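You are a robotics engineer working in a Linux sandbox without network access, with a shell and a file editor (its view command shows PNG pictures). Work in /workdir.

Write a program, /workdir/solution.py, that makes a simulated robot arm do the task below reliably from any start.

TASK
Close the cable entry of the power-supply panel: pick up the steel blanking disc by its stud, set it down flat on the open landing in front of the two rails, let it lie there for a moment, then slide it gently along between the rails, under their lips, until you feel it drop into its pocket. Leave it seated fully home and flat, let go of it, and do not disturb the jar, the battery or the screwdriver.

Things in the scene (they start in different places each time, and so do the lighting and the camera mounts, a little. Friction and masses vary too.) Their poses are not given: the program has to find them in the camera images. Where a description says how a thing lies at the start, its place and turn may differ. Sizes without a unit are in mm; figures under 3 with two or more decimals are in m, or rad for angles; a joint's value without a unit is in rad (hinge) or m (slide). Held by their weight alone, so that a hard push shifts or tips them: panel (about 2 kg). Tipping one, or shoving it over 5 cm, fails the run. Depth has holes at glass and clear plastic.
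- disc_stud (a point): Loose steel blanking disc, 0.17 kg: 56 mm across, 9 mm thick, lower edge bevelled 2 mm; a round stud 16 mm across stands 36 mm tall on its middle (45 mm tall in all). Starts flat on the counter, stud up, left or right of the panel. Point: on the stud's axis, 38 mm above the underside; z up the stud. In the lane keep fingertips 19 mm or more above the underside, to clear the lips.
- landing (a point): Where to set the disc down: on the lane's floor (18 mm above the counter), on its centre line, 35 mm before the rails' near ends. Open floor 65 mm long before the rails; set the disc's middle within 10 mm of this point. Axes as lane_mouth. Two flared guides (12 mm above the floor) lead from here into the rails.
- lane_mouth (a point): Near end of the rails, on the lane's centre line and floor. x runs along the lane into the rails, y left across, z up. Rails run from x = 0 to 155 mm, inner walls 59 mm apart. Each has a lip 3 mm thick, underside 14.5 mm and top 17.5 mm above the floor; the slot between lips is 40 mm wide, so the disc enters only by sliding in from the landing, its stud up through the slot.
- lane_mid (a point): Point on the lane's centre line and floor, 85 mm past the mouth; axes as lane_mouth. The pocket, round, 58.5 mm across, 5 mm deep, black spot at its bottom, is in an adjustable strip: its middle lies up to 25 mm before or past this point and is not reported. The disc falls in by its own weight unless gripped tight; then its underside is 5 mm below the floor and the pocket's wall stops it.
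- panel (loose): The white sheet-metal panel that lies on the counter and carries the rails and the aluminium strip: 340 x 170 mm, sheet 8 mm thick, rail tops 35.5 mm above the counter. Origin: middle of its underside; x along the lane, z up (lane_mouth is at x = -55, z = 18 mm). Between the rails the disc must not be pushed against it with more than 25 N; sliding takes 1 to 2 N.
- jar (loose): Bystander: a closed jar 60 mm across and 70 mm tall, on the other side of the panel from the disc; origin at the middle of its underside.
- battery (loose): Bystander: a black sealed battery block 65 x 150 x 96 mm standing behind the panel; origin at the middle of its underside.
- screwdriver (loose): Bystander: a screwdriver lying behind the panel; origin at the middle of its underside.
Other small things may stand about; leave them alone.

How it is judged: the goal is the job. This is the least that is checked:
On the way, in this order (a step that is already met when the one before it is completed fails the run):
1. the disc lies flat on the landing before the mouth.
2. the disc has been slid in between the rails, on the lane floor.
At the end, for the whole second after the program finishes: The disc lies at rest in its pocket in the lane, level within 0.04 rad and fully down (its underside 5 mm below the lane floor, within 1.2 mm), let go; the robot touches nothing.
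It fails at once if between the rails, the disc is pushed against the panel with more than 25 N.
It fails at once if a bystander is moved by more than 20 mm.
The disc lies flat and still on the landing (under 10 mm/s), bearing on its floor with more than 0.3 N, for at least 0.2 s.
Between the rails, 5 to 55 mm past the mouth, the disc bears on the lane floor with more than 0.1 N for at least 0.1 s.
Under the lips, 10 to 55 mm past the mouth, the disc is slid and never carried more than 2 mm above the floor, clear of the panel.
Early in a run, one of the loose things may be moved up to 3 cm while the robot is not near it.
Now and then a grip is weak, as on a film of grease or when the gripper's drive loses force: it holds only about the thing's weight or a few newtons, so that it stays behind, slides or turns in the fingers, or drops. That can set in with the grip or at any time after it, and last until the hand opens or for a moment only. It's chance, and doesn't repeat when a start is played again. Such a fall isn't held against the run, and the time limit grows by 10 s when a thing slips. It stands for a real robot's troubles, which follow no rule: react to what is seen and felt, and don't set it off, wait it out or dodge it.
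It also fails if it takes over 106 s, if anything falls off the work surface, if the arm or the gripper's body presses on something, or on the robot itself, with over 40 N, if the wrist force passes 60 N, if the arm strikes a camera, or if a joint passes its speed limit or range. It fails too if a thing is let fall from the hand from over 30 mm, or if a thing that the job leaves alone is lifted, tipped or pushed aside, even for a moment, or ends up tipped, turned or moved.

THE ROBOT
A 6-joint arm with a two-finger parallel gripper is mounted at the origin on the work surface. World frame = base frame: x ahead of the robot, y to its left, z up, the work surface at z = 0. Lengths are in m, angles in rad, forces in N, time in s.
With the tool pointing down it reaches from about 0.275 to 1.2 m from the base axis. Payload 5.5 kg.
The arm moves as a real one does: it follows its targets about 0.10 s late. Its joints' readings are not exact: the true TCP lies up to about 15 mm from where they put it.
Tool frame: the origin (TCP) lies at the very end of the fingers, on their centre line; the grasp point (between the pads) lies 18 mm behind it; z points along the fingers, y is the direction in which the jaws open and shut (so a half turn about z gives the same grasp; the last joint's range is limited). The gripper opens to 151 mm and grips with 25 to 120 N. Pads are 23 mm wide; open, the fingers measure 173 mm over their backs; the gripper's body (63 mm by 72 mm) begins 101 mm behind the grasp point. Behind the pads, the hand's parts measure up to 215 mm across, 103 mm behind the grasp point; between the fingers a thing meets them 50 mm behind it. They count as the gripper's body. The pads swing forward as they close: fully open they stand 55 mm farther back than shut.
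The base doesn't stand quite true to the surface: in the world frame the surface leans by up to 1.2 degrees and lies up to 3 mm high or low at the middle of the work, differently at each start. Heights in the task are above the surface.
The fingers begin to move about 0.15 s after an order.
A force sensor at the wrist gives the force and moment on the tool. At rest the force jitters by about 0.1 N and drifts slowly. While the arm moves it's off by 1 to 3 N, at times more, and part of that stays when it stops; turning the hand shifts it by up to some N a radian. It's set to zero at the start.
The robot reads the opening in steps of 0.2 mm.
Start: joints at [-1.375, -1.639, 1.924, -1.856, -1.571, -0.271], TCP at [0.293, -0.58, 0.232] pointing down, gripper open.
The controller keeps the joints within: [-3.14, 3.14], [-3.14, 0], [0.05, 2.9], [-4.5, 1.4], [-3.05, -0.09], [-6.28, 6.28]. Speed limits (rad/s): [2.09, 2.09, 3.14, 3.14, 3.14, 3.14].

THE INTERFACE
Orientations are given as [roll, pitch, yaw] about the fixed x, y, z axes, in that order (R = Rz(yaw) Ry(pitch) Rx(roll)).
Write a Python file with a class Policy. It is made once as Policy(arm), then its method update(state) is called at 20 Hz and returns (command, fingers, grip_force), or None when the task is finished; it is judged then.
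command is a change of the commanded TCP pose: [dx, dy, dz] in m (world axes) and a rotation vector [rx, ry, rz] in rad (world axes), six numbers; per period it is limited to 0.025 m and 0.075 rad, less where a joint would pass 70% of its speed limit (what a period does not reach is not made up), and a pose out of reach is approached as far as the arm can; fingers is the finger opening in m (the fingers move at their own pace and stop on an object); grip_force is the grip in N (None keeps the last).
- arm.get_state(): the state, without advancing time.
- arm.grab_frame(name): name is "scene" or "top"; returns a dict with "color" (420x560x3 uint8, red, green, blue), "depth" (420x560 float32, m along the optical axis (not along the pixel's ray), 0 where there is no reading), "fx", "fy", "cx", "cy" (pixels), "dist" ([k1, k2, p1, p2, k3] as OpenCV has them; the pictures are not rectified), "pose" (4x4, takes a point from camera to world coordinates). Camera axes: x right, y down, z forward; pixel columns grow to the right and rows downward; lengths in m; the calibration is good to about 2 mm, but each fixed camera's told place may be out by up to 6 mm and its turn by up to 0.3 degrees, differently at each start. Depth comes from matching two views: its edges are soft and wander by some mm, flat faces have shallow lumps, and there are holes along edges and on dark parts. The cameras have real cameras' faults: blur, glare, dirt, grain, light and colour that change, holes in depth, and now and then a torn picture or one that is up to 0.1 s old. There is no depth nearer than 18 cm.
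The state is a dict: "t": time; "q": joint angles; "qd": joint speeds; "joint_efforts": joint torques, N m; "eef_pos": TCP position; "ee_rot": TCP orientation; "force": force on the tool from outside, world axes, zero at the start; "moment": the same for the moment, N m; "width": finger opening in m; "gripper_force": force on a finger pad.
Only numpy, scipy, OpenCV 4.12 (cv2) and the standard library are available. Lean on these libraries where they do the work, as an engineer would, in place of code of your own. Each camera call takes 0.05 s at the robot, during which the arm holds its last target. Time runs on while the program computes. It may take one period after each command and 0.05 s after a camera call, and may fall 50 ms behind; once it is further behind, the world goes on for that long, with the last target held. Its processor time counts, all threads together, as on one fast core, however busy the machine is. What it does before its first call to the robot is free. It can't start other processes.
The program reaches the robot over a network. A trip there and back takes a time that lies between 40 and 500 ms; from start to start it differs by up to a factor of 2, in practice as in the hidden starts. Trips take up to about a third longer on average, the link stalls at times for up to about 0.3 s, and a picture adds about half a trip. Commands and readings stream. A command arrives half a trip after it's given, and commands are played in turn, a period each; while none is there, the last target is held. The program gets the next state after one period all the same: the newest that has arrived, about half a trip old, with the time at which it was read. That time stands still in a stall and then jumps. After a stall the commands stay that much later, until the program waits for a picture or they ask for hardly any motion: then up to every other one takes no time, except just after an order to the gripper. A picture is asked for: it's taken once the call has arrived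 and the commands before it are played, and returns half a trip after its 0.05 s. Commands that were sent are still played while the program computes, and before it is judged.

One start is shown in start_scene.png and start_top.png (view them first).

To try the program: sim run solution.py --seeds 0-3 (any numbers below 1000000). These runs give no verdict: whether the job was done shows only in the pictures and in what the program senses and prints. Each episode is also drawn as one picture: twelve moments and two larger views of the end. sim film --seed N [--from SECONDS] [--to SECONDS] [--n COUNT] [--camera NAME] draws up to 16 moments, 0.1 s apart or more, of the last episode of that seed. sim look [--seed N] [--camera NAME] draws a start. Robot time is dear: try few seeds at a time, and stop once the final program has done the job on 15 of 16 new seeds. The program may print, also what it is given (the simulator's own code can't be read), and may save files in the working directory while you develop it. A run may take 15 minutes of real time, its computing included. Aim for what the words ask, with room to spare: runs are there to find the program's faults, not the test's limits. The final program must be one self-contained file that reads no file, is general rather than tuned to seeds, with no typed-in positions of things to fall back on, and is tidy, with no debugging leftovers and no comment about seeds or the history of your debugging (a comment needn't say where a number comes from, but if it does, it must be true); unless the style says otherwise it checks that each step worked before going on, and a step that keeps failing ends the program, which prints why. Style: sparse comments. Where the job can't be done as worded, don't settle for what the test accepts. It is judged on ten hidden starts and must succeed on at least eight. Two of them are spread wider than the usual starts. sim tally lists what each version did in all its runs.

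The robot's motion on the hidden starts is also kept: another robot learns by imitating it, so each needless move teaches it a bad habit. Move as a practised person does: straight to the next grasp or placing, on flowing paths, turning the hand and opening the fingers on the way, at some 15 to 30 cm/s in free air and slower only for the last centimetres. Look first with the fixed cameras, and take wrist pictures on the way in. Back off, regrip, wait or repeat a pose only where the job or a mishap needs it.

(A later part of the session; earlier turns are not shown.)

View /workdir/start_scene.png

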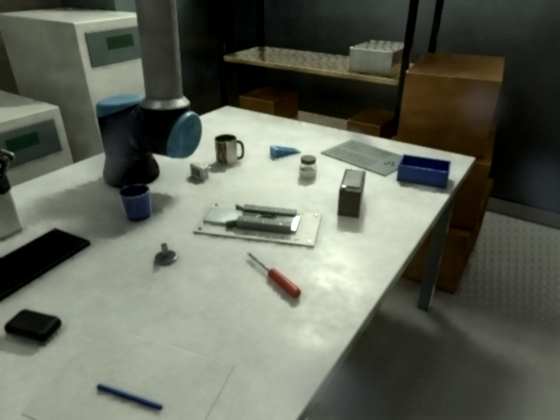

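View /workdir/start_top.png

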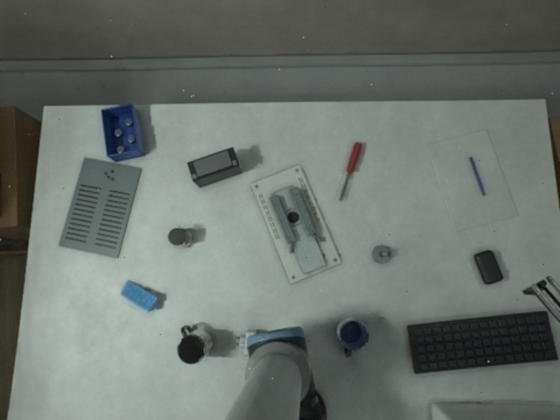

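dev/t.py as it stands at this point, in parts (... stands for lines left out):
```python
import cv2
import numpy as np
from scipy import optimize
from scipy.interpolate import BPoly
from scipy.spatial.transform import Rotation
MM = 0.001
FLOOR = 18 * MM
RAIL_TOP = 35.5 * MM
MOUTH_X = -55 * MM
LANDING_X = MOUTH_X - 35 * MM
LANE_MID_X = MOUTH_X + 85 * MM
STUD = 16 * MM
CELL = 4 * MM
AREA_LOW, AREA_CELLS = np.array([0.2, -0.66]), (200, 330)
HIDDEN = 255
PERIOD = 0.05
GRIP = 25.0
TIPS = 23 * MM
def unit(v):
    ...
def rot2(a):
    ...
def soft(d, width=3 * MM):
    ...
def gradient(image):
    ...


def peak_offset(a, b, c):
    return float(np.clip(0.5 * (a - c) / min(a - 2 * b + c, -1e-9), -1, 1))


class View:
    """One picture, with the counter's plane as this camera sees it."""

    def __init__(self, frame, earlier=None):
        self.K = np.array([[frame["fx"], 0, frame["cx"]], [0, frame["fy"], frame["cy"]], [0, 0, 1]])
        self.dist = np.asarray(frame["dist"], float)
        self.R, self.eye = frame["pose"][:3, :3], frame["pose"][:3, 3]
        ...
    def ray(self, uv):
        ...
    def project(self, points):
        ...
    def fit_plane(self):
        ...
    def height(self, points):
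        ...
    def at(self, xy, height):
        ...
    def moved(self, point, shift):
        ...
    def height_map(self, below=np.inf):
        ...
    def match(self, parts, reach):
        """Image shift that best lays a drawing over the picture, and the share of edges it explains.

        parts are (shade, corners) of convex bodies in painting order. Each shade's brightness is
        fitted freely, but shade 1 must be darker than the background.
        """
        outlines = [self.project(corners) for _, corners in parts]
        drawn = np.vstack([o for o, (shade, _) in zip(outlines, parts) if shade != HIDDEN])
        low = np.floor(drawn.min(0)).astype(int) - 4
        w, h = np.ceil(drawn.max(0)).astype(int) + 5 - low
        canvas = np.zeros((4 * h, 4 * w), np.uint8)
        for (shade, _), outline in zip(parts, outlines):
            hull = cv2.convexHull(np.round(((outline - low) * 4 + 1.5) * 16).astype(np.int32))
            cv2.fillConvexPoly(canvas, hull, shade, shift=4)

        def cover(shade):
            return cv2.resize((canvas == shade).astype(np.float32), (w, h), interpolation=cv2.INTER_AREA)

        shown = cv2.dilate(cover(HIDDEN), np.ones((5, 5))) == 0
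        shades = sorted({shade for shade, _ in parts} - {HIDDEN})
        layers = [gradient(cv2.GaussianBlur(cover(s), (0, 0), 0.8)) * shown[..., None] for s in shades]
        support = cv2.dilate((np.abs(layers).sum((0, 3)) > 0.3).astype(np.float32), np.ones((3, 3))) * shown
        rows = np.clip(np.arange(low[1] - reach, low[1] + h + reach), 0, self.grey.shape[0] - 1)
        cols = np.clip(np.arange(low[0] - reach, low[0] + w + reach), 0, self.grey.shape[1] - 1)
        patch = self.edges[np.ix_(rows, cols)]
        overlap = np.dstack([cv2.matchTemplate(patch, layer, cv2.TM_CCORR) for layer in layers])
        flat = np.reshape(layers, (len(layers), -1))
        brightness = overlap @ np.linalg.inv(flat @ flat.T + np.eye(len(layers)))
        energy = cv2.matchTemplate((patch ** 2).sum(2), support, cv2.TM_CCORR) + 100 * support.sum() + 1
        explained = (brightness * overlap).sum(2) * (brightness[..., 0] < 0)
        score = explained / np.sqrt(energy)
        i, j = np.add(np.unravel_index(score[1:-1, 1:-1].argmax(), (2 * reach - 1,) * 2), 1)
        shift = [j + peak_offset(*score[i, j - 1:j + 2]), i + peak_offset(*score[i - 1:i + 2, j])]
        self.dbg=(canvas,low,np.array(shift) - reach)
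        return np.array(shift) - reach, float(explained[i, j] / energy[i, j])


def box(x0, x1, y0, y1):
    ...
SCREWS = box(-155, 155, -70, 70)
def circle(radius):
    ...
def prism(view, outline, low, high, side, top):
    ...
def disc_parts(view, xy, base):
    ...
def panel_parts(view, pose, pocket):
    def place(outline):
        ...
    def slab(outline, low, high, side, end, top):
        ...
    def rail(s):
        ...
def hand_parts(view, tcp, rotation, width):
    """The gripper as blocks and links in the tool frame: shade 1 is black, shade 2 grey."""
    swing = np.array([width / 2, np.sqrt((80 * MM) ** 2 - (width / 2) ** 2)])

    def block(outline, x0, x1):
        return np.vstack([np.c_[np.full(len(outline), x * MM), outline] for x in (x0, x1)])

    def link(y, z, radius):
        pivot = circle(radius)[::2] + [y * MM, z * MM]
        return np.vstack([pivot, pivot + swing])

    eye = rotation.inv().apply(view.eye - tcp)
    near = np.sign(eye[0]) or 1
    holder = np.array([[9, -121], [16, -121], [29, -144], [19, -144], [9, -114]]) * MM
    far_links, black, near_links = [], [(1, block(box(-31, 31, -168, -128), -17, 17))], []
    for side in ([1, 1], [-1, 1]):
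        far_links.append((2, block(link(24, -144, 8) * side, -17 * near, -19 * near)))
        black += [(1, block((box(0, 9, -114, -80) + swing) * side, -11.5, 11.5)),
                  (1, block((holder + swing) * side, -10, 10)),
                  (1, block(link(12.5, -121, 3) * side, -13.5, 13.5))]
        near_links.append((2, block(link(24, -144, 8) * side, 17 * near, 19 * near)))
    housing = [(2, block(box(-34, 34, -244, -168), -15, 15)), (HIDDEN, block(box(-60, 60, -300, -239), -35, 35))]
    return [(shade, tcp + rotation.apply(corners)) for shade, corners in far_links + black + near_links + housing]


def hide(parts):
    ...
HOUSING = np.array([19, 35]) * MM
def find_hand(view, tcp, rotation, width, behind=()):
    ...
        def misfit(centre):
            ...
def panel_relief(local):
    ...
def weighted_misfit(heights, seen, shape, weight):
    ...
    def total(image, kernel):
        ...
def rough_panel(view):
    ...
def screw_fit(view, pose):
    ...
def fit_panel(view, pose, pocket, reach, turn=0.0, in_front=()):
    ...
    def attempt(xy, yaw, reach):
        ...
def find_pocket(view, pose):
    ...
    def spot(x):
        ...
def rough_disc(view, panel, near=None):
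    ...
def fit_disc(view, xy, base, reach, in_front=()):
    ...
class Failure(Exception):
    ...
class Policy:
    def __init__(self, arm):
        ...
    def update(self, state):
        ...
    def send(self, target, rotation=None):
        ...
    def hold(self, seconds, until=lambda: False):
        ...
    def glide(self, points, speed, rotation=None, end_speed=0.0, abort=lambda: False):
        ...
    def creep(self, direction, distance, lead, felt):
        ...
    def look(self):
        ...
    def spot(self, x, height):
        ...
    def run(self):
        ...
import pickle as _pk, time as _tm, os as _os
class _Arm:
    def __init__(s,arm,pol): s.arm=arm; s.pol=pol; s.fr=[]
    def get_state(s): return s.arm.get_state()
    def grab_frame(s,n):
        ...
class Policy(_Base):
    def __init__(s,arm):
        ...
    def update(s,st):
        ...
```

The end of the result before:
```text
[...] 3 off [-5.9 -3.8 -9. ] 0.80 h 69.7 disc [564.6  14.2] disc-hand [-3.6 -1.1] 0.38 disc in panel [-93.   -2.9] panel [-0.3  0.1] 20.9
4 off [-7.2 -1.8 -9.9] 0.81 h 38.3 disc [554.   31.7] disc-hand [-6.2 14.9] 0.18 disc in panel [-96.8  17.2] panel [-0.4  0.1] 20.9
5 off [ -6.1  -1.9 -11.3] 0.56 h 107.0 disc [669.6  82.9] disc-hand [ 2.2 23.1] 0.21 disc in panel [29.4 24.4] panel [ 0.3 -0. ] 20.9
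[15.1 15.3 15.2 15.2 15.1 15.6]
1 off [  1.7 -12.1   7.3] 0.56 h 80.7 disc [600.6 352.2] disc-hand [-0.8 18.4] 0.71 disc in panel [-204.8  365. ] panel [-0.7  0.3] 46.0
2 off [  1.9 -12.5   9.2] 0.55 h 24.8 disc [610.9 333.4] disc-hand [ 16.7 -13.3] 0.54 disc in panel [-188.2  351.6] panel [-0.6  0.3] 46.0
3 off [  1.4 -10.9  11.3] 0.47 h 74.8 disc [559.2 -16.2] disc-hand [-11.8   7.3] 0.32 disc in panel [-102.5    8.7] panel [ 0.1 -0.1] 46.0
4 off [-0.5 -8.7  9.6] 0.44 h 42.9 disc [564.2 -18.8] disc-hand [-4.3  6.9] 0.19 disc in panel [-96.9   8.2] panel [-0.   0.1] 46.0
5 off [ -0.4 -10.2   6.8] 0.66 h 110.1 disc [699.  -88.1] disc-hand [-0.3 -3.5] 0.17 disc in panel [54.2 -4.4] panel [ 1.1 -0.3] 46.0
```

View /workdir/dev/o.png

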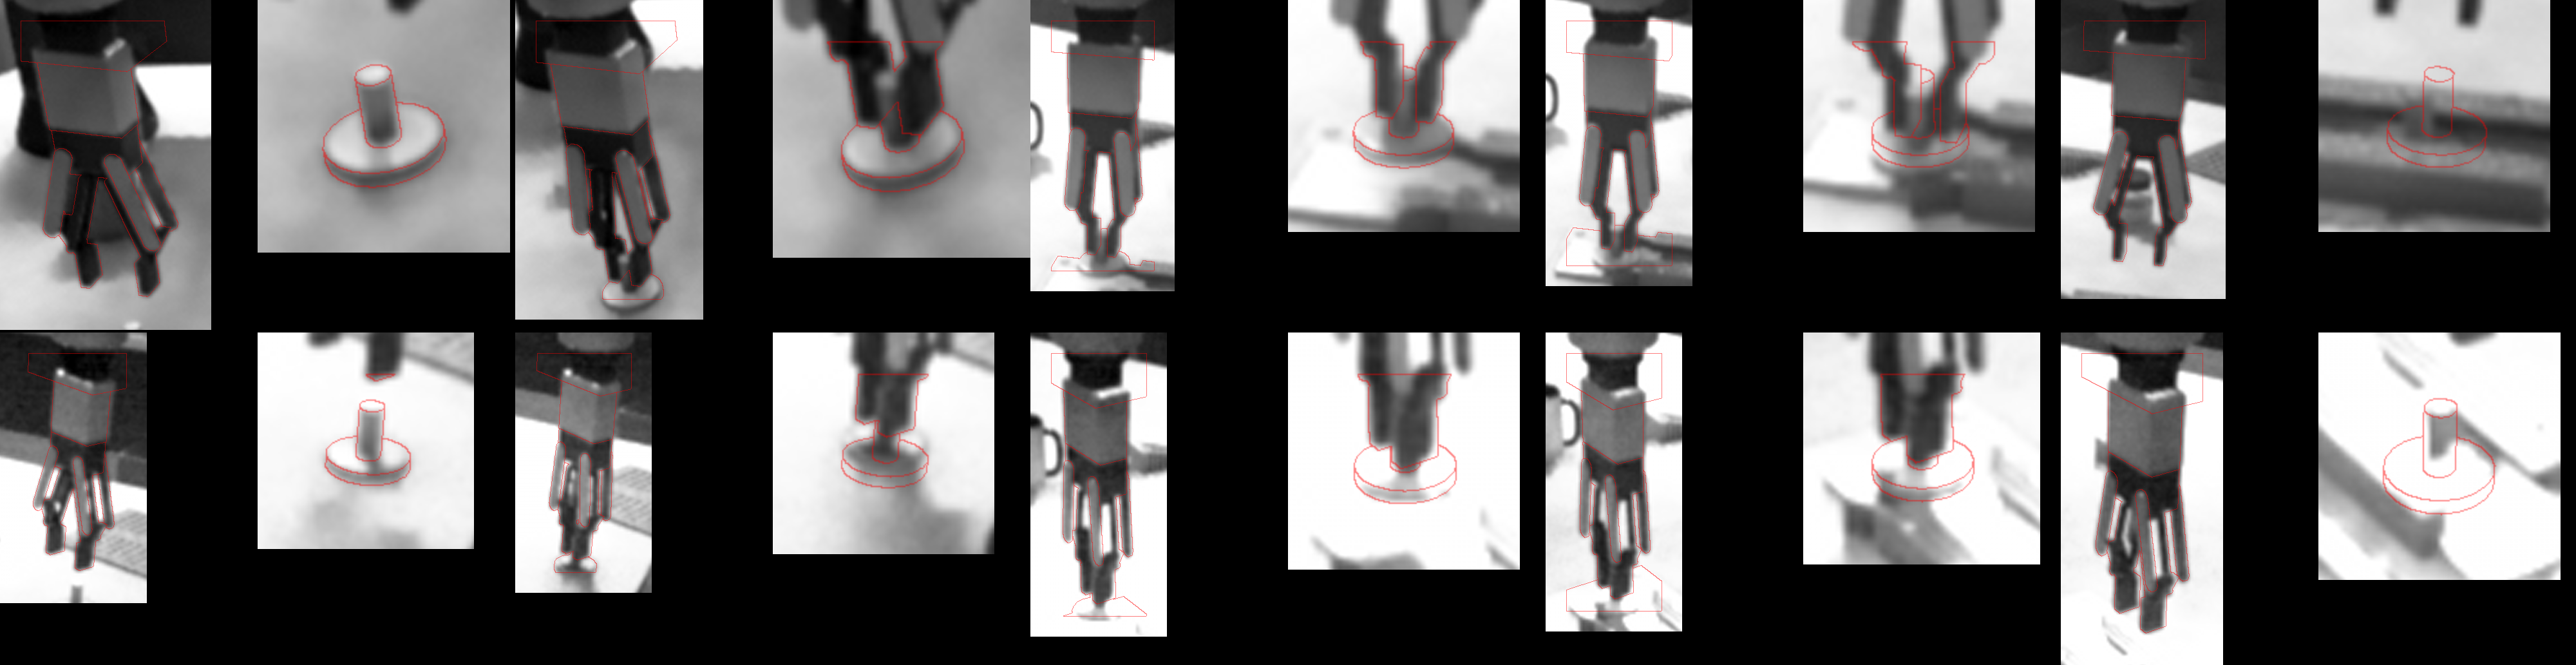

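```bash
cd /workdir; cat > solution.py <<'E'
"""Set the blanking disc on the panel's landing and slide it into its pocket.

The top camera finds the panel, the pocket and the disc. The scene camera then measures them again
together with the hand, so that its own and the arm's calibration errors cancel. In the lane the
fingers only cage the stud: the disc centres itself and drops by its own weight.
"""
import cv2
import numpy as np
from scipy import optimize
from scipy.interpolate import BPoly
from scipy.spatial.transform import Rotation

MM = 0.001
PERIOD = 0.05
TRIES = 4

# Heights are above the counter; x is along the lane from the panel's middle.
FLOOR = 18 * MM
POCKET_BOTTOM = FLOOR - 5 * MM
RAIL_TOP = 35.5 * MM
MOUTH_X = -55 * MM
LANDING_X = MOUTH_X - 35 * MM
LANE_MID_X = MOUTH_X + 85 * MM
SCREWS = np.array([[-155, -70], [155, -70], [155, 70], [-155, 70]]) * MM
STUD = 16 * MM
HOUSING = np.array([19, 35]) * MM  # half sizes of the gripper's grey housing

GRIP = 25.0
OPEN = 50 * MM
CAGE = STUD + 3 * MM
GRASP_TIPS = 22 * MM  # fingertips above the disc's underside
SLIDE_TIPS = 25 * MM
HOVER_TIPS = 85 * MM
LANDING_HOVER = 20 * MM

CELL = 4 * MM
AREA_LOW, AREA_CELLS = np.array([0.2, -0.66]), (200, 330)
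CELLS = AREA_LOW + np.dstack(np.indices(AREA_CELLS)) * CELL
HIDDEN = 255


class Failure(Exception):
    """The job cannot go on."""


class Mishap(Exception):
    """The disc is not in the hand and has to be fetched again."""


def unit(v):
    return v / np.linalg.norm(v)


def rot2(a):
    return np.array([[np.cos(a), -np.sin(a)], [np.sin(a), np.cos(a)]])


def onto(pose, local):
    return pose[:2] + np.asarray(local) @ rot2(pose[2]).T


def within(pose, xy):
    return (xy - pose[:2]) @ rot2(pose[2])


def soft(d, width=3 * MM):
    return 0.5 + 0.5 * np.tanh(d / width)


def gradient(image):
    return np.dstack([cv2.Sobel(image, cv2.CV_32F, 1, 0), cv2.Sobel(image, cv2.CV_32F, 0, 1)])


def peak_offset(a, b, c):
    return float(np.clip(0.5 * (a - c) / min(a - 2 * b + c, -1e-9), -1, 1))


class View:
    """One picture, with the counter's plane as this camera sees it."""

    def __init__(self, frame, earlier=None):
        self.K = np.array([[frame["fx"], 0, frame["cx"]], [0, frame["fy"], frame["cy"]], [0, 0, 1]])
        self.dist = np.asarray(frame["dist"], float)
        self.R, self.eye = frame["pose"][:3, :3], frame["pose"][:3, 3]
        self.grey = frame["color"].astype(np.float32).mean(2)
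        edges = gradient(self.grey)
        self.edges = edges / np.sqrt(1 + np.linalg.norm(edges, axis=2, keepdims=True) / 40)
        depth = frame["depth"]
        self.valid = depth > 0
        self.rays = earlier.rays if earlier else self.ray(np.dstack(np.indices(depth.shape)[::-1]))
        self.points = self.eye + self.rays * depth[..., None]
        self.planes = (earlier.planes if earlier else []) + [self.fit_plane()]
        self.plane = np.median(self.planes, 0)
        self.heights = self.height(self.points)

    def ray(self, uv):
        n = cv2.undistortPoints(uv.reshape(-1, 1, 2).astype(float), self.K, self.dist).reshape(uv.shape)
        return n @ self.R[:, :2].T + self.R[:, 2]

    def project(self, points):
        local = (points - self.eye) @ self.R
        uv = cv2.projectPoints(local.reshape(-1, 3), np.zeros(3), np.zeros(3), self.K, self.dist)[0]
        return uv.reshape(*local.shape[:-1], 2)

    def fit_plane(self):
        p = self.points[::2, ::2][self.valid[::2, ::2]]
        p = p[(abs(p[:, 2]) < 0.04) & (p[:, 0] > 0.25) & (p[:, 0] < 0.9) & (abs(p[:, 1]) < 0.55)]
        A, keep = np.c_[p[:, :2], np.ones(len(p))], np.ones(len(p), bool)
        for tolerance in (10, 6, 4, 4, 4):
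            plane = np.linalg.lstsq(A[keep], p[keep, 2], rcond=None)[0]
            keep = abs(A @ plane - p[:, 2]) < tolerance * MM
        return plane

    def height(self, points):
        return points[..., 2] - points[..., :2] @ self.plane[:2] - self.plane[2]

    def at(self, xy, height):
        z = xy @ self.plane[:2] + self.plane[2] + height
        return np.concatenate([xy, z[..., None]], -1)

    def moved(self, point, shift):
        """Where a point goes, in x and y, when its image shifts and it keeps its height."""
        ray = self.ray(self.project(point) + shift)
        climb = ray[2] - ray[:2] @ self.plane[:2]
        return (self.eye + ray * (self.height(point) - self.height(self.eye)) / climb)[:2]

    def height_map(self):
        """Mean height in each cell of the work area, and which cells were seen."""
        keep = self.valid & (self.heights < 0.18)
        cell = np.round((self.points[keep][:, :2] - AREA_LOW) / CELL).astype(int)
        inside = ((cell >= 0) & (cell < AREA_CELLS)).all(1)
        index, size = np.ravel_multi_index(cell[inside].T, AREA_CELLS), np.prod(AREA_CELLS)
        count = np.bincount(index, minlength=size)
        mean = np.bincount(index, np.maximum(self.heights[keep][inside], -0.01), size) / np.maximum(count, 1)
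        return mean.reshape(AREA_CELLS).astype(np.float32), (count > 0).reshape(AREA_CELLS).astype(np.float32)

    def match(self, parts, reach):
        """Image shift that best lays a drawing over the picture, and the share of edges it explains.

        parts are (shade, corners) of convex bodies in painting order. Each shade's brightness is
        fitted freely, but shade 1 must be darker than the background; HIDDEN ones are left out.
        """
        outlines = [self.project(corners) for _, corners in parts]
        drawn = np.vstack([o for o, (shade, _) in zip(outlines, parts) if shade != HIDDEN])
        low = np.floor(drawn.min(0)).astype(int) - 4
        w, h = np.ceil(drawn.max(0)).astype(int) + 5 - low
        canvas = np.zeros((4 * h, 4 * w), np.uint8)
        for (shade, _), outline in zip(parts, outlines):
            hull = cv2.convexHull(np.round(((outline - low) * 4 + 1.5) * 16).astype(np.int32))
            cv2.fillConvexPoly(canvas, hull, shade, shift=4)

        def cover(shade):
            return cv2.resize((canvas == shade).astype(np.float32), (w, h), interpolation=cv2.INTER_AREA)

        shown = cv2.dilate(cover(HIDDEN), np.ones((5, 5))) == 0
        shades = sorted({shade for shade, _ in parts} - {HIDDEN})
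        layers = [gradient(cv2.GaussianBlur(cover(s), (0, 0), 0.8)) * shown[..., None] for s in shades]
        support = cv2.dilate((np.abs(layers).sum((0, 3)) > 0.3).astype(np.float32), np.ones((3, 3))) * shown
        rows = np.clip(np.arange(low[1] - reach, low[1] + h + reach), 0, self.grey.shape[0] - 1)
        cols = np.clip(np.arange(low[0] - reach, low[0] + w + reach), 0, self.grey.shape[1] - 1)
        patch = self.edges[np.ix_(rows, cols)]
        overlap = np.dstack([cv2.matchTemplate(patch, layer, cv2.TM_CCORR) for layer in layers])
        flat = np.reshape(layers, (len(layers), -1))
        brightness = overlap @ np.linalg.inv(flat @ flat.T + np.eye(len(layers)))
        explained = (brightness * overlap).sum(2) * (brightness[..., 0] < 0)
        energy = cv2.matchTemplate((patch ** 2).sum(2), support, cv2.TM_CCORR) + 100 * support.sum() + 1
        merit = explained / np.sqrt(energy)
        i, j = np.add(np.unravel_index(merit[1:-1, 1:-1].argmax(), (2 * reach - 1,) * 2), 1)
        shift = [j + peak_offset(*merit[i, j - 1:j + 2]), i + peak_offset(*merit[i - 1:i + 2, j])]
        return np.array(shift) - reach, float(explained[i, j] / energy[i, j])


# Drawings for View.match. box and circle take mm.

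def box(x0, x1, y0, y1):
    return np.array([[x0, y0], [x1, y0], [x1, y1], [x0, y1]]) * MM


def circle(radius):
    a = np.linspace(0, 2 * np.pi, 20, endpoint=False)
    return radius * MM * np.c_[np.cos(a), np.sin(a)]


def prism(view, outline, low, high, side, top):
    lid = view.at(outline, high)
    return [(side, np.vstack([view.at(outline, low), lid])), (top, lid)]


def hide(parts):
    return [(HIDDEN, corners) for _, corners in parts]


def disc_parts(view, xy, base):
    return (prism(view, xy + circle(28), base + MM, base + 9 * MM, 2, 3)
            + prism(view, xy + circle(8), base + 9 * MM, base + 45 * MM, 1, 4))


def panel_parts(view, pose, pocket):
    near = np.where(within(pose, view.eye[:2]) < 0, -1, 1)
    faces = ([0, 1] if near[1] < 0 else [2, 3], [0, 3] if near[0] < 0 else [1, 2])

    def slab(outline, low, high, side, end, top):
        corners = onto(pose, outline)
        walls = [prism(view, corners[face], low, high, shade, shade)[0] for shade, face in zip((side, end), faces)]
        return walls + [(top, view.at(corners, high))]

    def rail(s, low):
        guide = onto(pose, np.array([[-55, 29.5 * s], [-83, 44 * s], [-82, 47 * s], [-55, 33 * s]]) * MM)
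        return (prism(view, guide, low, FLOOR + 12 * MM, 1, 1)
                + slab(box(-55, 100, *sorted((20 * s, 48 * s))), low, RAIL_TOP, 1, 1, 2))

    sheet = slab(box(-170, 170, -85, 85), 0, 8 * MM, 3, 4, 5)
    screws = [(6, view.at(onto(pose, screw + circle(4.5)), 9 * MM)) for screw in SCREWS]
    strip = slab(box(-175, 93, -38, 38) + [pocket, 0], 8 * MM, FLOOR, 7, 7, 8)
    lane = [(HIDDEN, view.at(onto(pose, box(-50, 95, -20, 20)), FLOOR))]
    return sheet + screws + strip + rail(-near[1], FLOOR) + lane + rail(near[1], 8 * MM)


def hand_parts(view, tcp, rotation, width):
    """The gripper as blocks and links in the tool frame: shade 1 is black, shade 2 grey."""
    swing = np.array([width / 2, np.sqrt((80 * MM) ** 2 - (width / 2) ** 2)])

    def block(outline, x0, x1):
        return np.vstack([np.c_[np.full(len(outline), x * MM), outline] for x in (x0, x1)])

    def link(y, z, radius):
        pivot = circle(radius)[::2] + [y * MM, z * MM]
        return np.vstack([pivot, pivot + swing])

    near = -1 if rotation.inv().apply(view.eye - tcp)[0] < 0 else 1
    holder = np.array([[9, -121], [16, -121], [29, -144], [19, -144], [9, -114]]) * MM
    far_links, black, near_links = [], [(1, block(box(-31, 31, -168, -128), -17, 17))], []
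    for side in ([1, 1], [-1, 1]):
        far_links.append((2, block(link(24, -144, 8) * side, -17 * near, -19 * near)))
        black += [(1, block((box(0, 9, -114, -80) + swing) * side, -11.5, 11.5)),
                  (1, block((holder + swing) * side, -10, 10)),
                  (1, block(link(12.5, -121, 3) * side, -13.5, 13.5))]
        near_links.append((2, block(link(24, -144, 8) * side, 17 * near, 19 * near)))
    housing = [(2, block(box(-34, 34, -244, -168), -15, 15)), (HIDDEN, block(box(-60, 60, -300, -239), -35, 35))]
    return [(shade, tcp + rotation.apply(corners)) for shade, corners in far_links + black + near_links + housing]


# Finding things. Each returns None for what it cannot make out.

def panel_relief(local):
    x, y = local[..., 0], abs(local[..., 1])
    sheet = soft(0.17 - abs(x)) * soft(0.085 - y)
    strip = soft(x + 0.145, 0.012) * soft(0.12 - x, 0.012) * soft(0.04 - y)
    rails = soft(x - MOUTH_X) * soft(0.1 - x) * soft(y - 0.019) * soft(0.05 - y)
    return (8 * MM * sheet + 10 * MM * strip) * (1 - rails) + RAIL_TOP * rails


def relief_misfit(heights, seen, shape, weight):
    """Around each cell, the mean square of (heights - shape), and of the heights alone."""
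    def total(image, kernel):
        return cv2.filter2D(image, -1, kernel.astype(np.float32), borderType=cv2.BORDER_CONSTANT)

    count = total(seen, weight)
    count[count < 0.3 * weight.sum()] = np.nan
    bare = total(seen * heights ** 2, weight)
    misfit = bare - 2 * total(seen * heights, weight * shape) + total(seen, weight * shape ** 2)
    return np.nan_to_num(misfit / count, nan=1.0), np.nan_to_num(bare / count)


def find_panel(view):
    """Pose [x, y, yaw] from above: roughly by the relief, then exactly by the corner screws."""
    heights, seen = view.height_map()
    share = cv2.GaussianBlur(seen, (0, 0), 1)
    heights = (cv2.GaussianBlur(np.minimum(heights, 0.07), (0, 0), 1) / np.maximum(share, 1e-3))[::3, ::3]
    seen = (share[::3, ::3] > 0.2).astype(np.float32)
    grid = np.dstack(np.mgrid[-16:17, -16:17]) * 3 * CELL
    guesses = []
    for yaw in np.radians(np.arange(-180, 180, 10)):
        local = grid @ rot2(yaw)
        misfit = relief_misfit(heights, seen, panel_relief(local), (abs(local) < [0.17, 0.085]).all(2))[0]
        cell = np.unravel_index(misfit.argmin(), misfit.shape)
        guesses.append((misfit[cell], *CELLS[::3, ::3][cell], yaw))
    pose = np.array(min(guesses)[1:])
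    reversed_pose = np.r_[onto(pose, [0.045, 0]), pose[2] + np.pi]
    near = view.valid & (abs(within(pose, view.points[..., :2])) < [0.19, 0.095]).all(2)
    xy, heights = view.points[near][::3, :2], view.heights[near][::3]
    fits = [optimize.least_squares(lambda p: (panel_relief(within(p, xy)) - heights) / (3 * MM), start,
                                   loss="cauchy", x_scale=[1, 1, 10], ftol=1e-4) for start in (pose, reversed_pose)]
    for fit in sorted(fits, key=lambda fit: fit.cost):
        pose = fit_screws(view, fit.x)
        if pose is not None:
            return pose
    return None


def fit_screws(view, pose):
    model, found = [], []
    for screw in SCREWS:
        xy = onto(pose, screw)
        shift, score = view.match([(1, view.at(xy + circle(4.5), 9 * MM))], 4)
        if score > 0.02:
            model.append(screw)
            found.append(view.moved(view.at(xy, 9 * MM), shift))
    if len(found) < 3:
        return None
    fit = optimize.least_squares(lambda p: (within(p, np.array(found)) - model).ravel() / MM, pose, loss="cauchy")
    return fit.x if (np.linalg.norm(fit.fun.reshape(-1, 2), axis=1) < 2.5).sum() >= 3 else None


def find_pocket(view, pose):
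    """The black spot's x in the panel's frame."""
    places = view.at(onto(pose, np.outer(LANE_MID_X + np.arange(-36, 37, 2) * MM, [1, 0])), POCKET_BOTTOM)
    u, v = np.round(view.project(places)).astype(int).T
    spot = places[cv2.GaussianBlur(view.grey, (0, 0), 3)[v, u].argmin()]
    shift, score = view.match([(1, view.at(spot[:2] + circle(18), POCKET_BOTTOM))], 3)
    x, y = within(pose, view.moved(spot, shift))
    return x if score > 0.25 and abs(y) < 5 * MM else None


def find_stud(view, panel, near=None):
    """Where depth from above shows the disc, on the counter or on the panel: xy, its underside's height."""
    heights, seen = view.height_map()
    ground = panel_relief(within(panel, CELLS))
    r = np.hypot(*np.mgrid[-13:14, -13:14]) * CELL
    shape = 9 * MM * soft(0.028 - r) + 31 * MM * soft(STUD / 2 - r)
    weight = 1.0 * (r < 0.05) + (r < 0.028) + 5 * (r < 0.012)
    misfit, bare = relief_misfit(np.minimum(heights - ground, 0.07).astype(np.float32), seen, shape, weight)
    unexplained = misfit / (bare + 1e-6)
    if near is not None:
        unexplained[np.linalg.norm(CELLS - near, axis=2) > 0.15] = 1
    cell = np.unravel_index(unexplained.argmin(), AREA_CELLS)
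    if unexplained[cell] > (0.22 if near is None else 0.4):
        return None
    base = ground[np.linalg.norm(CELLS - CELLS[cell], axis=2) < 0.028].mean()
    xy = fit_disc(view, CELLS[cell], base, 3, least=0.25)
    return (CELLS[cell] if xy is None else xy), base


def fit_disc(view, xy, base, reach, in_front=(), least=0.5):
    for reach in (reach, 2):
        shift, score = view.match(disc_parts(view, xy, base) + hide(in_front), reach)
        xy = view.moved(view.at(xy, base + 15 * MM), shift)
    return xy if score > least else None


def fit_panel(view, pose, pocket, in_front=(), turned=False):
    """The panel's pose by its edges, near the given one; its yaw is kept unless it may have turned."""
    def attempt(xy, yaw, reach):
        shift, score = view.match(panel_parts(view, np.r_[xy, yaw], pocket) + hide(in_front), reach)
        return np.r_[view.moved(view.at(xy, FLOOR), shift), yaw], score

    turns = 0.05 * np.arange(-4, 5) if turned else [0]
    pose, _ = max((attempt(pose[:2], pose[2] + turn, 22) for turn in turns), key=lambda fit: fit[1])
    if turned:
        pose[2] += 0.025 * peak_offset(*[attempt(pose[:2], pose[2] + turn, 2)[1] for turn in (-0.025, 0, 0.025)])
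    pose, score = attempt(pose[:2], pose[2], 2)
    return pose if score > 0.35 else None


def fit_hand(view, tcp, rotation, width, behind=()):
    """The TCP as the camera sees it: bearing from the hand's outline, range from depth on its housing."""
    solid = cv2.erode(view.valid.astype(np.uint8), np.ones((3, 3))) > 0
    points = view.points[solid & (view.heights > 0.12)]
    points = points[np.linalg.norm(points[:, :2] - tcp[:2], axis=1) < 0.12]
    for reach in (16, 2):
        shift, score = view.match(hide(behind) + hand_parts(view, tcp, rotation, width), reach)
        ray = unit(view.ray(view.project(tcp) + shift))
        tcp = view.eye + ray * np.linalg.norm(tcp - view.eye)
        local = (points - tcp) @ rotation.as_matrix()
        housing = local[(abs(local[:, 2] + 0.205) < 0.025) & (np.hypot(*local[:, :2].T) < 0.07), :2]
        if len(housing) < 60:
            return None
        away = rotation.inv().apply(ray)[:2]

        def misfit(centre):
            d = abs(housing - centre) - HOUSING + 5 * MM
            outside = np.linalg.norm(np.maximum(d, 0), axis=1) + np.minimum(d.max(1), 0) - 5 * MM
            return np.r_[outside, 2 * centre @ [away[1], -away[0]]] / MM

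        start = unit(away) * (np.median(housing @ unit(away)) + 0.025)
        centre = optimize.least_squares(misfit, start, loss="soft_l1", x_scale=MM).x
        tcp = tcp + ray * (centre @ away) / (away @ away)
    return tcp if score > 0.25 else None


class Policy:
    """Things are located as the scene camera sees them; offset is that view minus the arm's readings."""

    def __init__(self, arm):
        cv2.setNumThreads(1)
        self.arm = arm
        self.state = self.previous = arm.get_state()
        self.home = self.target = np.array(self.state["eef_pos"], float)
        self.rotation = Rotation.from_euler("xyz", self.state["ee_rot"])
        self.fingers = self.state["width"]
        self.top = self.scene = self.panel = self.pocket = self.offset = self.up = None
        self.disc, self.disc_base = None, 0.0
        self.steps = self.run()

    def update(self, state):
        self.previous, self.state = self.state, state
        try:
            return next(self.steps, None)
        except Failure as failure:
            print("Stopped:", failure)
            return None

    def run(self):
        self.survey()
        for _ in range(TRIES):
            try:
                yield from self.pick()
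                yield from self.carry()
                yield from self.set_down()
                yield from self.slide()
            except Mishap as mishap:
                print("Fetching the disc again:", mishap)
                yield from self.recover()
            else:
                yield from self.let_go()
                print("The disc is seated in its pocket.")
                return
        raise Failure(f"the disc was lost {TRIES} times")

    # Steps

    def survey(self, near=None):
        for _ in range(TRIES):
            top = self.top = View(self.arm.grab_frame("top"), self.top)
            panel = find_panel(top)
            if panel is None:
                missing = "panel"
                continue
            if self.pocket is None:
                self.pocket = find_pocket(top, panel)
            stud = find_stud(top, panel, near)
            if self.pocket is None or stud is None:
                missing = "upright disc" if stud is None else "pocket"
                continue
            scene = self.look()
            self.panel = fit_panel(scene, panel, self.pocket)
            if self.panel is not None:
                break
            missing = "panel in the scene picture"
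        else:
            raise Failure(f"no {missing} found")
        xy, self.disc_base = stud
        self.disc = xy + self.panel[:2] - panel[:2]
        self.disc = self.see_disc(scene, 14)
        self.up = unit(np.r_[-(top.plane[:2] + scene.plane[:2]) / 2, 1])
        if self.offset is None:
            self.offset = (scene.at(self.disc, 0) - top.at(xy, 0)) / 2

    def pick(self):
        self.fingers = OPEN
        hover = self.scene.at(self.disc, self.disc_base + HOVER_TIPS) - self.offset
        way_in = min(0.085, 0.3 * np.linalg.norm(hover - self.target))
        yield from self.glide([hover + way_in * self.up, hover], 0.28, self.lane_grip())
        yield from self.hold(0.1)
        self.look()
        self.offset = self.measure("hand", self.see_hand, self.offset, 25 * MM)
        self.disc = self.measure("disc", lambda view: self.see_disc(view, 16), self.disc, 4 * MM)

        grasp = self.scene.at(self.disc, self.disc_base + GRASP_TIPS) - self.offset
        rest = self.state["force"]
        if not (yield from self.glide([grasp + 0.045 * self.up, grasp], 0.1, abort=lambda: self.pushed(rest) > 12)):
            raise Mishap("the fingers struck something on the way down")
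        for _ in range(TRIES):
            self.fingers = 0.0
            yield from self.hold(0.3)
            self.look()
            self.track_panel()
            gripped = yield from self.hold(1.5, lambda: self.state["gripper_force"] > GRIP / 2 or self.empty())
            self.check_held("the fingers closed on nothing")
            if self.state["width"] > CAGE + 3 * MM:
                raise Mishap("the fingers closed on something wider than the stud")
            if gripped:
                return
            print("The grip is weak: gripping again.")
            yield from self.open_to(CAGE + 3 * MM)
        raise Failure("the grip stays weak")

    def carry(self):
        hover = self.in_lane(LANDING_X, LANDING_HOVER + GRASP_TIPS)
        level = max(self.tallest_on_way(), RAIL_TOP) + 22 * MM + GRASP_TIPS
        rise, fall = (self.scene.at((p + self.offset)[:2], level) - self.offset for p in (self.target, hover))
        yield from self.glide([rise, rise, fall, fall, hover], 0.22, self.lane_grip(), self.empty)
        yield from self.hold(0.1, self.empty)
        self.check_held("it slipped out on the way")

    def set_down(self):
        self.look()
        self.check_held("it slipped out above the landing")
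        offset = self.measure("hand", lambda view: self.see_hand(view, True), self.offset, 10 * MM)
        # Range is the noisy part of the measurement, so it is averaged with the one made at the disc.
        ray = unit(self.target + offset - self.scene.eye)
        self.offset = offset - ray * ((offset - self.offset) @ ray) / 2
        self.track_panel()

        goal = self.in_lane(LANDING_X, GRASP_TIPS)
        above = goal + self.up * ((self.target - goal) @ self.up)
        if np.linalg.norm(above - self.target) > 8 * MM:
            yield from self.glide([above], 0.1, self.lane_grip())
            yield from self.hold(1.5, self.arrived)
        rest = self.state["force"]
        felt = yield from self.feel(goal, -self.up, (-3 * MM, 10 * MM), (9 * MM, 3.5 * MM),
                                    lambda: self.pushed(rest, self.up) > 3 or self.empty())
        self.check_held("it slipped out while being lowered")
        if not felt:
            raise Failure("the disc met no floor at the landing")
        yield from self.open_to(CAGE)
        yield from self.hold(0.2)
        caging = self.in_lane(LANDING_X, SLIDE_TIPS)
        if (self.target - caging) @ self.up > 4 * MM:
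            # The stud had slipped down in the fingers, which now stand too high on it.
            yield from self.glide([caging], 0.03)

    def slide(self):
        lane, across = self.lane(), np.cross(self.up, self.lane())
        # The rear pad trails the disc's middle by half the cage's play, and the pocket has play too.
        wall = self.in_lane(self.pocket + 3 * MM, SLIDE_TIPS)
        rest, speed = self.state["force"], 40 * MM

        def blocked():
            return self.state["gripper_force"] > 1.7 or self.pushed(rest, -lane) > 5

        for _ in range(TRIES):
            if not (yield from self.feel(wall, lane, (-5 * MM, 16 * MM), (speed, 3.5 * MM), blocked)):
                raise Mishap("no pocket wall was felt")
            stop = self.state["eef_pos"]
            if (wall - stop) @ lane < 7 * MM:
                return
            print(f"The disc caught {(wall - stop) @ lane / MM:.0f} mm short of the pocket: easing off.")
            sideways = across * np.clip((self.state["force"] - rest) @ across, -2, 2) * MM
            wall, speed = wall + sideways, 15 * MM
            yield from self.glide([stop - 5 * MM * lane + sideways], 0.03)
            yield from self.hold(1.5, self.arrived)
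        yield from self.let_go()
        raise Failure("the disc keeps jamming short of its pocket")

    def let_go(self):
        yield from self.open_to(35 * MM)
        yield from self.glide([self.target + 0.06 * self.up], 0.15)

    def recover(self):
        near = (self.state["eef_pos"] + self.offset)[:2]
        yield from self.open_to(OPEN)
        climb = FLOOR + HOVER_TIPS - self.scene.height(self.target + self.offset)
        yield from self.glide([self.target + max(climb, 0) * self.up], 0.15)
        xy = fit_disc(self.look(), near, 0.0, 25, self.hand(), least=0.6)
        if xy is not None and (abs(within(self.panel, xy)) > [0.2, 0.115]).any():
            self.disc, self.disc_base = xy, 0.0
            return
        # Only the top camera can make the disc out on the panel, and the arm is in its way.
        yield from self.glide([np.r_[self.target[:2], self.home[2]], self.home], 0.28)
        self.survey(near)
        x, y = within(self.panel, self.disc)
        if MOUTH_X - 15 * MM < x < 0.1 and abs(y) < 0.02 and self.disc_base > 0:
            raise Failure("the disc lies between the rails, where it cannot be lifted")

    # Seeing

    def look(self):
        self.scene = View(self.arm.grab_frame("scene"), self.scene)
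        self.state = self.previous = self.arm.get_state()
        return self.scene

    def measure(self, name, see, expected, tolerance):
        """Measure in the latest picture; a surprise must be borne out by another one."""
        found = [expected]
        for attempt in range(TRIES):
            value = see(self.look() if attempt else self.scene)
            if value is not None:
                if any(np.linalg.norm(value - earlier) < tolerance for earlier in found):
                    return value
                found.append(value)
        raise Failure(f"the {name} cannot be made out")

    def hand(self):
        return hand_parts(self.scene, self.target + self.offset, self.rotation, self.state["width"])

    def held_disc(self):
        tcp = self.target + self.offset
        return disc_parts(self.scene, tcp[:2], self.scene.height(tcp) - GRASP_TIPS)

    def see_hand(self, view, holding=False):
        behind = panel_parts(view, self.panel, self.pocket) + (self.held_disc() if holding else [])
        tcp = fit_hand(view, self.target + self.offset, self.rotation, self.state["width"], behind)
        return None if tcp is None else tcp - self.target

    def see_disc(self, view, reach):
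        """The disc's place; the last known one if it is on the panel or hidden from this camera."""
        if self.disc_base > MM:
            return self.disc
        xy = fit_disc(view, self.disc, 0.0, reach, [] if self.offset is None else self.hand())
        return self.disc if xy is None else xy

    def track_panel(self):
        def see(view):
            in_front = self.hand() + self.held_disc()
            pose = fit_panel(view, self.panel, self.pocket, in_front)
            if pose is None or np.linalg.norm(pose - self.panel) > 4 * MM:
                pose = fit_panel(view, self.panel, self.pocket, in_front, turned=True)
            return None if pose is None else pose * scale

        scale = np.array([1, 1, 0.15])
        self.panel = self.measure("panel", see, self.panel * scale, 4 * MM) / scale

    def tallest_on_way(self):
        start, way = self.disc, onto(self.panel, [LANDING_X, 0]) - self.disc
        share = np.clip((CELLS - start) @ way / (way @ way + 1e-9), 0, 1)
        corridor = np.linalg.norm(CELLS - start - share[..., None] * way, axis=2) < 0.055
        corridor &= np.linalg.norm(CELLS - start, axis=2) > 0.045
        return cv2.medianBlur(self.top.height_map()[0], 3)[corridor].max()

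    def lane(self):
        return unit(self.in_lane(0.1, 0) - self.in_lane(0, 0))

    def in_lane(self, x, above_floor):
        return self.scene.at(onto(self.panel, [x, 0]), FLOOR + above_floor) - self.offset

    def lane_grip(self):
        """Square to the counter with the jaws along the lane, whichever way round is nearer."""
        x = unit(np.cross(self.up, self.lane()))
        ways = [Rotation.from_matrix(np.c_[s * x, np.cross(-self.up, s * x), -self.up]) for s in (1, -1)]
        return min(ways, key=lambda way: (way * self.rotation.inv()).magnitude())

    # Feeling

    def pushed(self, rest, direction=None):
        """Force on the hand above rest that both of the last two readings show."""
        extra = np.array([self.previous["force"], self.state["force"]]) - rest
        return min(np.linalg.norm(extra, axis=1) if direction is None else extra @ direction)

    def empty(self):
        return self.state["width"] < STUD - 6 * MM

    def check_held(self, otherwise):
        if self.empty():
            raise Mishap(otherwise)

    def arrived(self):
        return np.linalg.norm(self.state["eef_pos"] - self.target) < 0.5 * MM

    # Moving

    def send(self, target, rotation=None):
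        rotation = self.rotation if rotation is None else rotation
        command = np.r_[target - self.target, (rotation * self.rotation.inv()).as_rotvec()]
        self.target, self.rotation = target, rotation
        return command, self.fingers, GRIP

    def hold(self, seconds, until=lambda: False):
        for _ in range(round(seconds / PERIOD)):
            if until():
                return True
            yield self.send(self.target)
        return False

    def open_to(self, width):
        self.fingers = width
        if not (yield from self.hold(3, lambda: self.state["width"] > min(width, 30 * MM) - MM)):
            raise Failure("the fingers do not open")

    def glide(self, points, speed, rotation=None, abort=lambda: False):
        """Follow the Bezier curve with these further control points; False if aborted."""
        curve = BPoly(np.array([self.target, *points])[:, None], [0, 1])(np.linspace(0, 1, 200))
        along = np.r_[0, np.cumsum(np.linalg.norm(np.diff(curve, axis=0), axis=1))]
        start = self.rotation
        turn = np.zeros(3) if rotation is None else (rotation * start.inv()).as_rotvec()
        ramp = 0.3 + 1.5 * speed
        duration = max(along[-1] / speed, 1.5 * np.linalg.norm(turn)) + ramp
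        t = np.arange(1, np.ceil(duration / PERIOD) + 1) * PERIOD
        rising = np.sin(np.pi / 2 * np.minimum(t / ramp, 1)) ** 2
        pace = rising * rising[::-1]
        for share in np.cumsum(pace) / pace.sum():
            if abort():
                return False
            point = np.array([np.interp(share * along[-1], along, axis) for axis in curve.T])
            yield self.send(point, Rotation.from_rotvec(share * turn) * start)
        return True

    def feel(self, goal, direction, span, speeds, felt):
        """Advance along a line through goal until felt(), crawling over the span around it.

        The target stays at most 0.6 s of travel ahead of the last reading, which bounds the push
        however slow the link is.
        """
        (crawl_from, end), (fast, slow) = span, speeds

        def allowed(s):
            return np.clip(slow + 2.5 * (crawl_from - s), slow, fast)

        speed = 0.0
        for _ in range(round(25 / PERIOD)):
            if felt():
                return True
            sent, reached = (self.target - goal) @ direction, (self.state["eef_pos"] - goal) @ direction
            if reached > end:
                break
            room = max(reached + 0.6 * allowed(reached) - sent, 0)
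            speed = min(speed + 0.1 * PERIOD, allowed(sent), room / PERIOD)
            aside = goal + sent * direction - self.target
            yield self.send(self.target + speed * PERIOD * direction + 0.15 * aside)
        return False
E
cat > dev/probe.py <<'E'


_P0=Policy
class Policy(_P0):
    def feel(s,goal,d,*a):
        r=yield from super().feel(goal,d,*a)
        print('  feel',r,'at %.1f mm'%((s.state['eef_pos']-goal)@d*1000),'t %.1f'%s.state['t']); return r
    def measure(s,name,see,exp,tol):
        n=len(s._a.fr); v=super().measure(name,see,exp,tol); print('  ',name,((v-exp)*1000).round(1),'extra pics',len(s._a.fr)-n,'t %.1f'%s.state['t']); return v
    def run(s):
        yield from super().run()
        print('  done t %.1f'%s.state['t'])
        if not PROBE: return
        yield from s.hold(.1); s.look(); p0=s.panel.copy(); s.track_panel()
        s.fingers=0.; yield from s.hold(.6); z=[]
        for y,h in((0,.040),(.034,.0175)):
            g=s.in_lane(s.pocket,h)+y*np.cross(s.up,s.lane())
            yield from s.glide([s.target+s.up*.012,g+s.up*.035,g+s.up*.007],.08); yield from s.hold(1.5,s.arrived); rest=s.state['force']
            yield from _P0.feel(s,g,-s.up,(-.007,.01),(.002,.002),lambda:s.pushed(rest,s.up)>2.5)
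            z.append((s.state['eef_pos']-g)@s.up*1000)
        print('  PROBE stud top above seated height: %.1f mm'%(z[0]-z[1]),np.round(z,1))
        yield from s.glide([s.target+s.up*.05],.1)
E
mk(){ (cat solution.py; echo "PROBE=$1"; cat dev/probe.py dev/wrap.py) > dev/t.py; }; mk 1; mkdir -p data/old; mv data/run_* data/old; sim run dev/t.py --seeds 2-5
```

```text
seed 2: ran (34.2 s, 2.23 s of it while the program computed)
  peaks (forces smoothed over 0.04 s; joint_speed as a share of its limit): {'wrist_N': 26.87, 'joint_speed': 0.28}
  printed:
       hand [-3.5  0.1 -0.2] extra pics 0 t 4.7
       disc [ 0.1 -0. ] extra pics 0 t 4.7
       panel [ 9.5 27.1 -0.2] extra pics 1 t 8.2
       hand [-0.2 -1.5  1.7] extra pics 0 t 12.1
       panel [0.1 0.3 0. ] extra pics 0 t 12.1
      feel True at 0.5 mm t 15.9
      feel True at 0.9 mm t 23.2
    The disc is seated in its pocket.
      done t 24.8
       panel [ 1.2 -0.4  0. ] extra pics 0 t 25.6
      PROBE stud top above seated height: -0.1 mm [6.  6.1]
    /workdir/data/run_1799216305_8414.pkl
seed 3: ran (32.72 s, 0.87 s of it while the program computed)
  peaks (forces smoothed over 0.04 s; joint_speed as a share of its limit): {'wrist_N': 22.01, 'joint_speed': 0.34}
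  printed:
       hand [-3.  -7.4 -9. ] extra pics 0 t 6.4
       disc [-19.2  -0.4] extra pics 1 t 7.0
       panel [ 0.6 -0.3  0. ] extra pics 0 t 9.0
       hand [-1.7  5.8  2.2] extra pics 0 t 12.5
       panel [ 0.5 -0.1  0. ] extra pics 0 t 12.5
      feel True at -2.1 mm t 15.6
      feel True at 1.2 mm t 21.9
    The disc is seated in its pocket.
      done t 23.5
       panel [ 0.9 -0.   0. ] extra pics 0 t 24.1
      PROBE stud top above seated height: -0.0 mm [5.7 5.7]
    /workdir/data/run_1799216301_8415.pkl
seed 4: ran (36.98 s, 1.06 s of it while the program computed)
  peaks (forces smoothed over 0.04 s; joint_speed as a share of its limit): {'wrist_N': 20.8, 'joint_speed': 0.34}
  printed:
       hand [-3.2 -6.8 -2.7] extra pics 0 t 7.3
       disc [-9.3 16.5] extra pics 1 t 8.1
       panel [ 0.5 -0.7  0. ] extra pics 0 t 10.3
       hand [0.2 1.  3.1] extra pics 0 t 13.9
       panel [-0.3  0.3  0. ] extra pics 0 t 13.9
      feel True at -2.6 mm t 17.1
      feel True at 4.9 mm t 25.7
    The disc is seated in its pocket.
      done t 27.4
       panel [ 1.6 -0.8  0. ] extra pics 0 t 28.2
      PROBE stud top above seated height: -0.2 mm [6.2 6.3]
    /workdir/data/run_1799216310_8417.pkl
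seed 5: ran (31.61 s, 0.96 s of it while the program computed)
  peaks (forces smoothed over 0.04 s; joint_speed as a share of its limit): {'wrist_N': 18.63, 'joint_speed': 0.37}
  printed:
       hand [-5.6 -1.8 -9.6] extra pics 0 t 6.2
       disc [ 19.7 -15. ] extra pics 1 t 6.7
       panel [-0.3 -0.3  0. ] extra pics 0 t 8.7
       hand [1.  1.2 4.3] extra pics 0 t 11.7
       panel [0.1 0.1 0. ] extra pics 0 t 11.7
      feel True at -2.6 mm t 14.8
      feel True at 0.1 mm t 20.7
    The disc is seated in its pocket.
      done t 22.2
       panel [ 0.8 -0.1  0. ] extra pics 0 t 22.8
      PROBE stud top above seated height: -0.0 mm [5.1 5.2]
    /workdir/data/run_1799216301_8419.pkl
seed 2 drawn, picture: /workdir/pics/film_14_2.png
seed 3 drawn, picture: /workdir/pics/film_14_3.png
seed 4 drawn, picture: /workdir/pics/film_14_4.png
seed 5 drawn, picture: /workdir/pics/film_14_5.png
4 run
```

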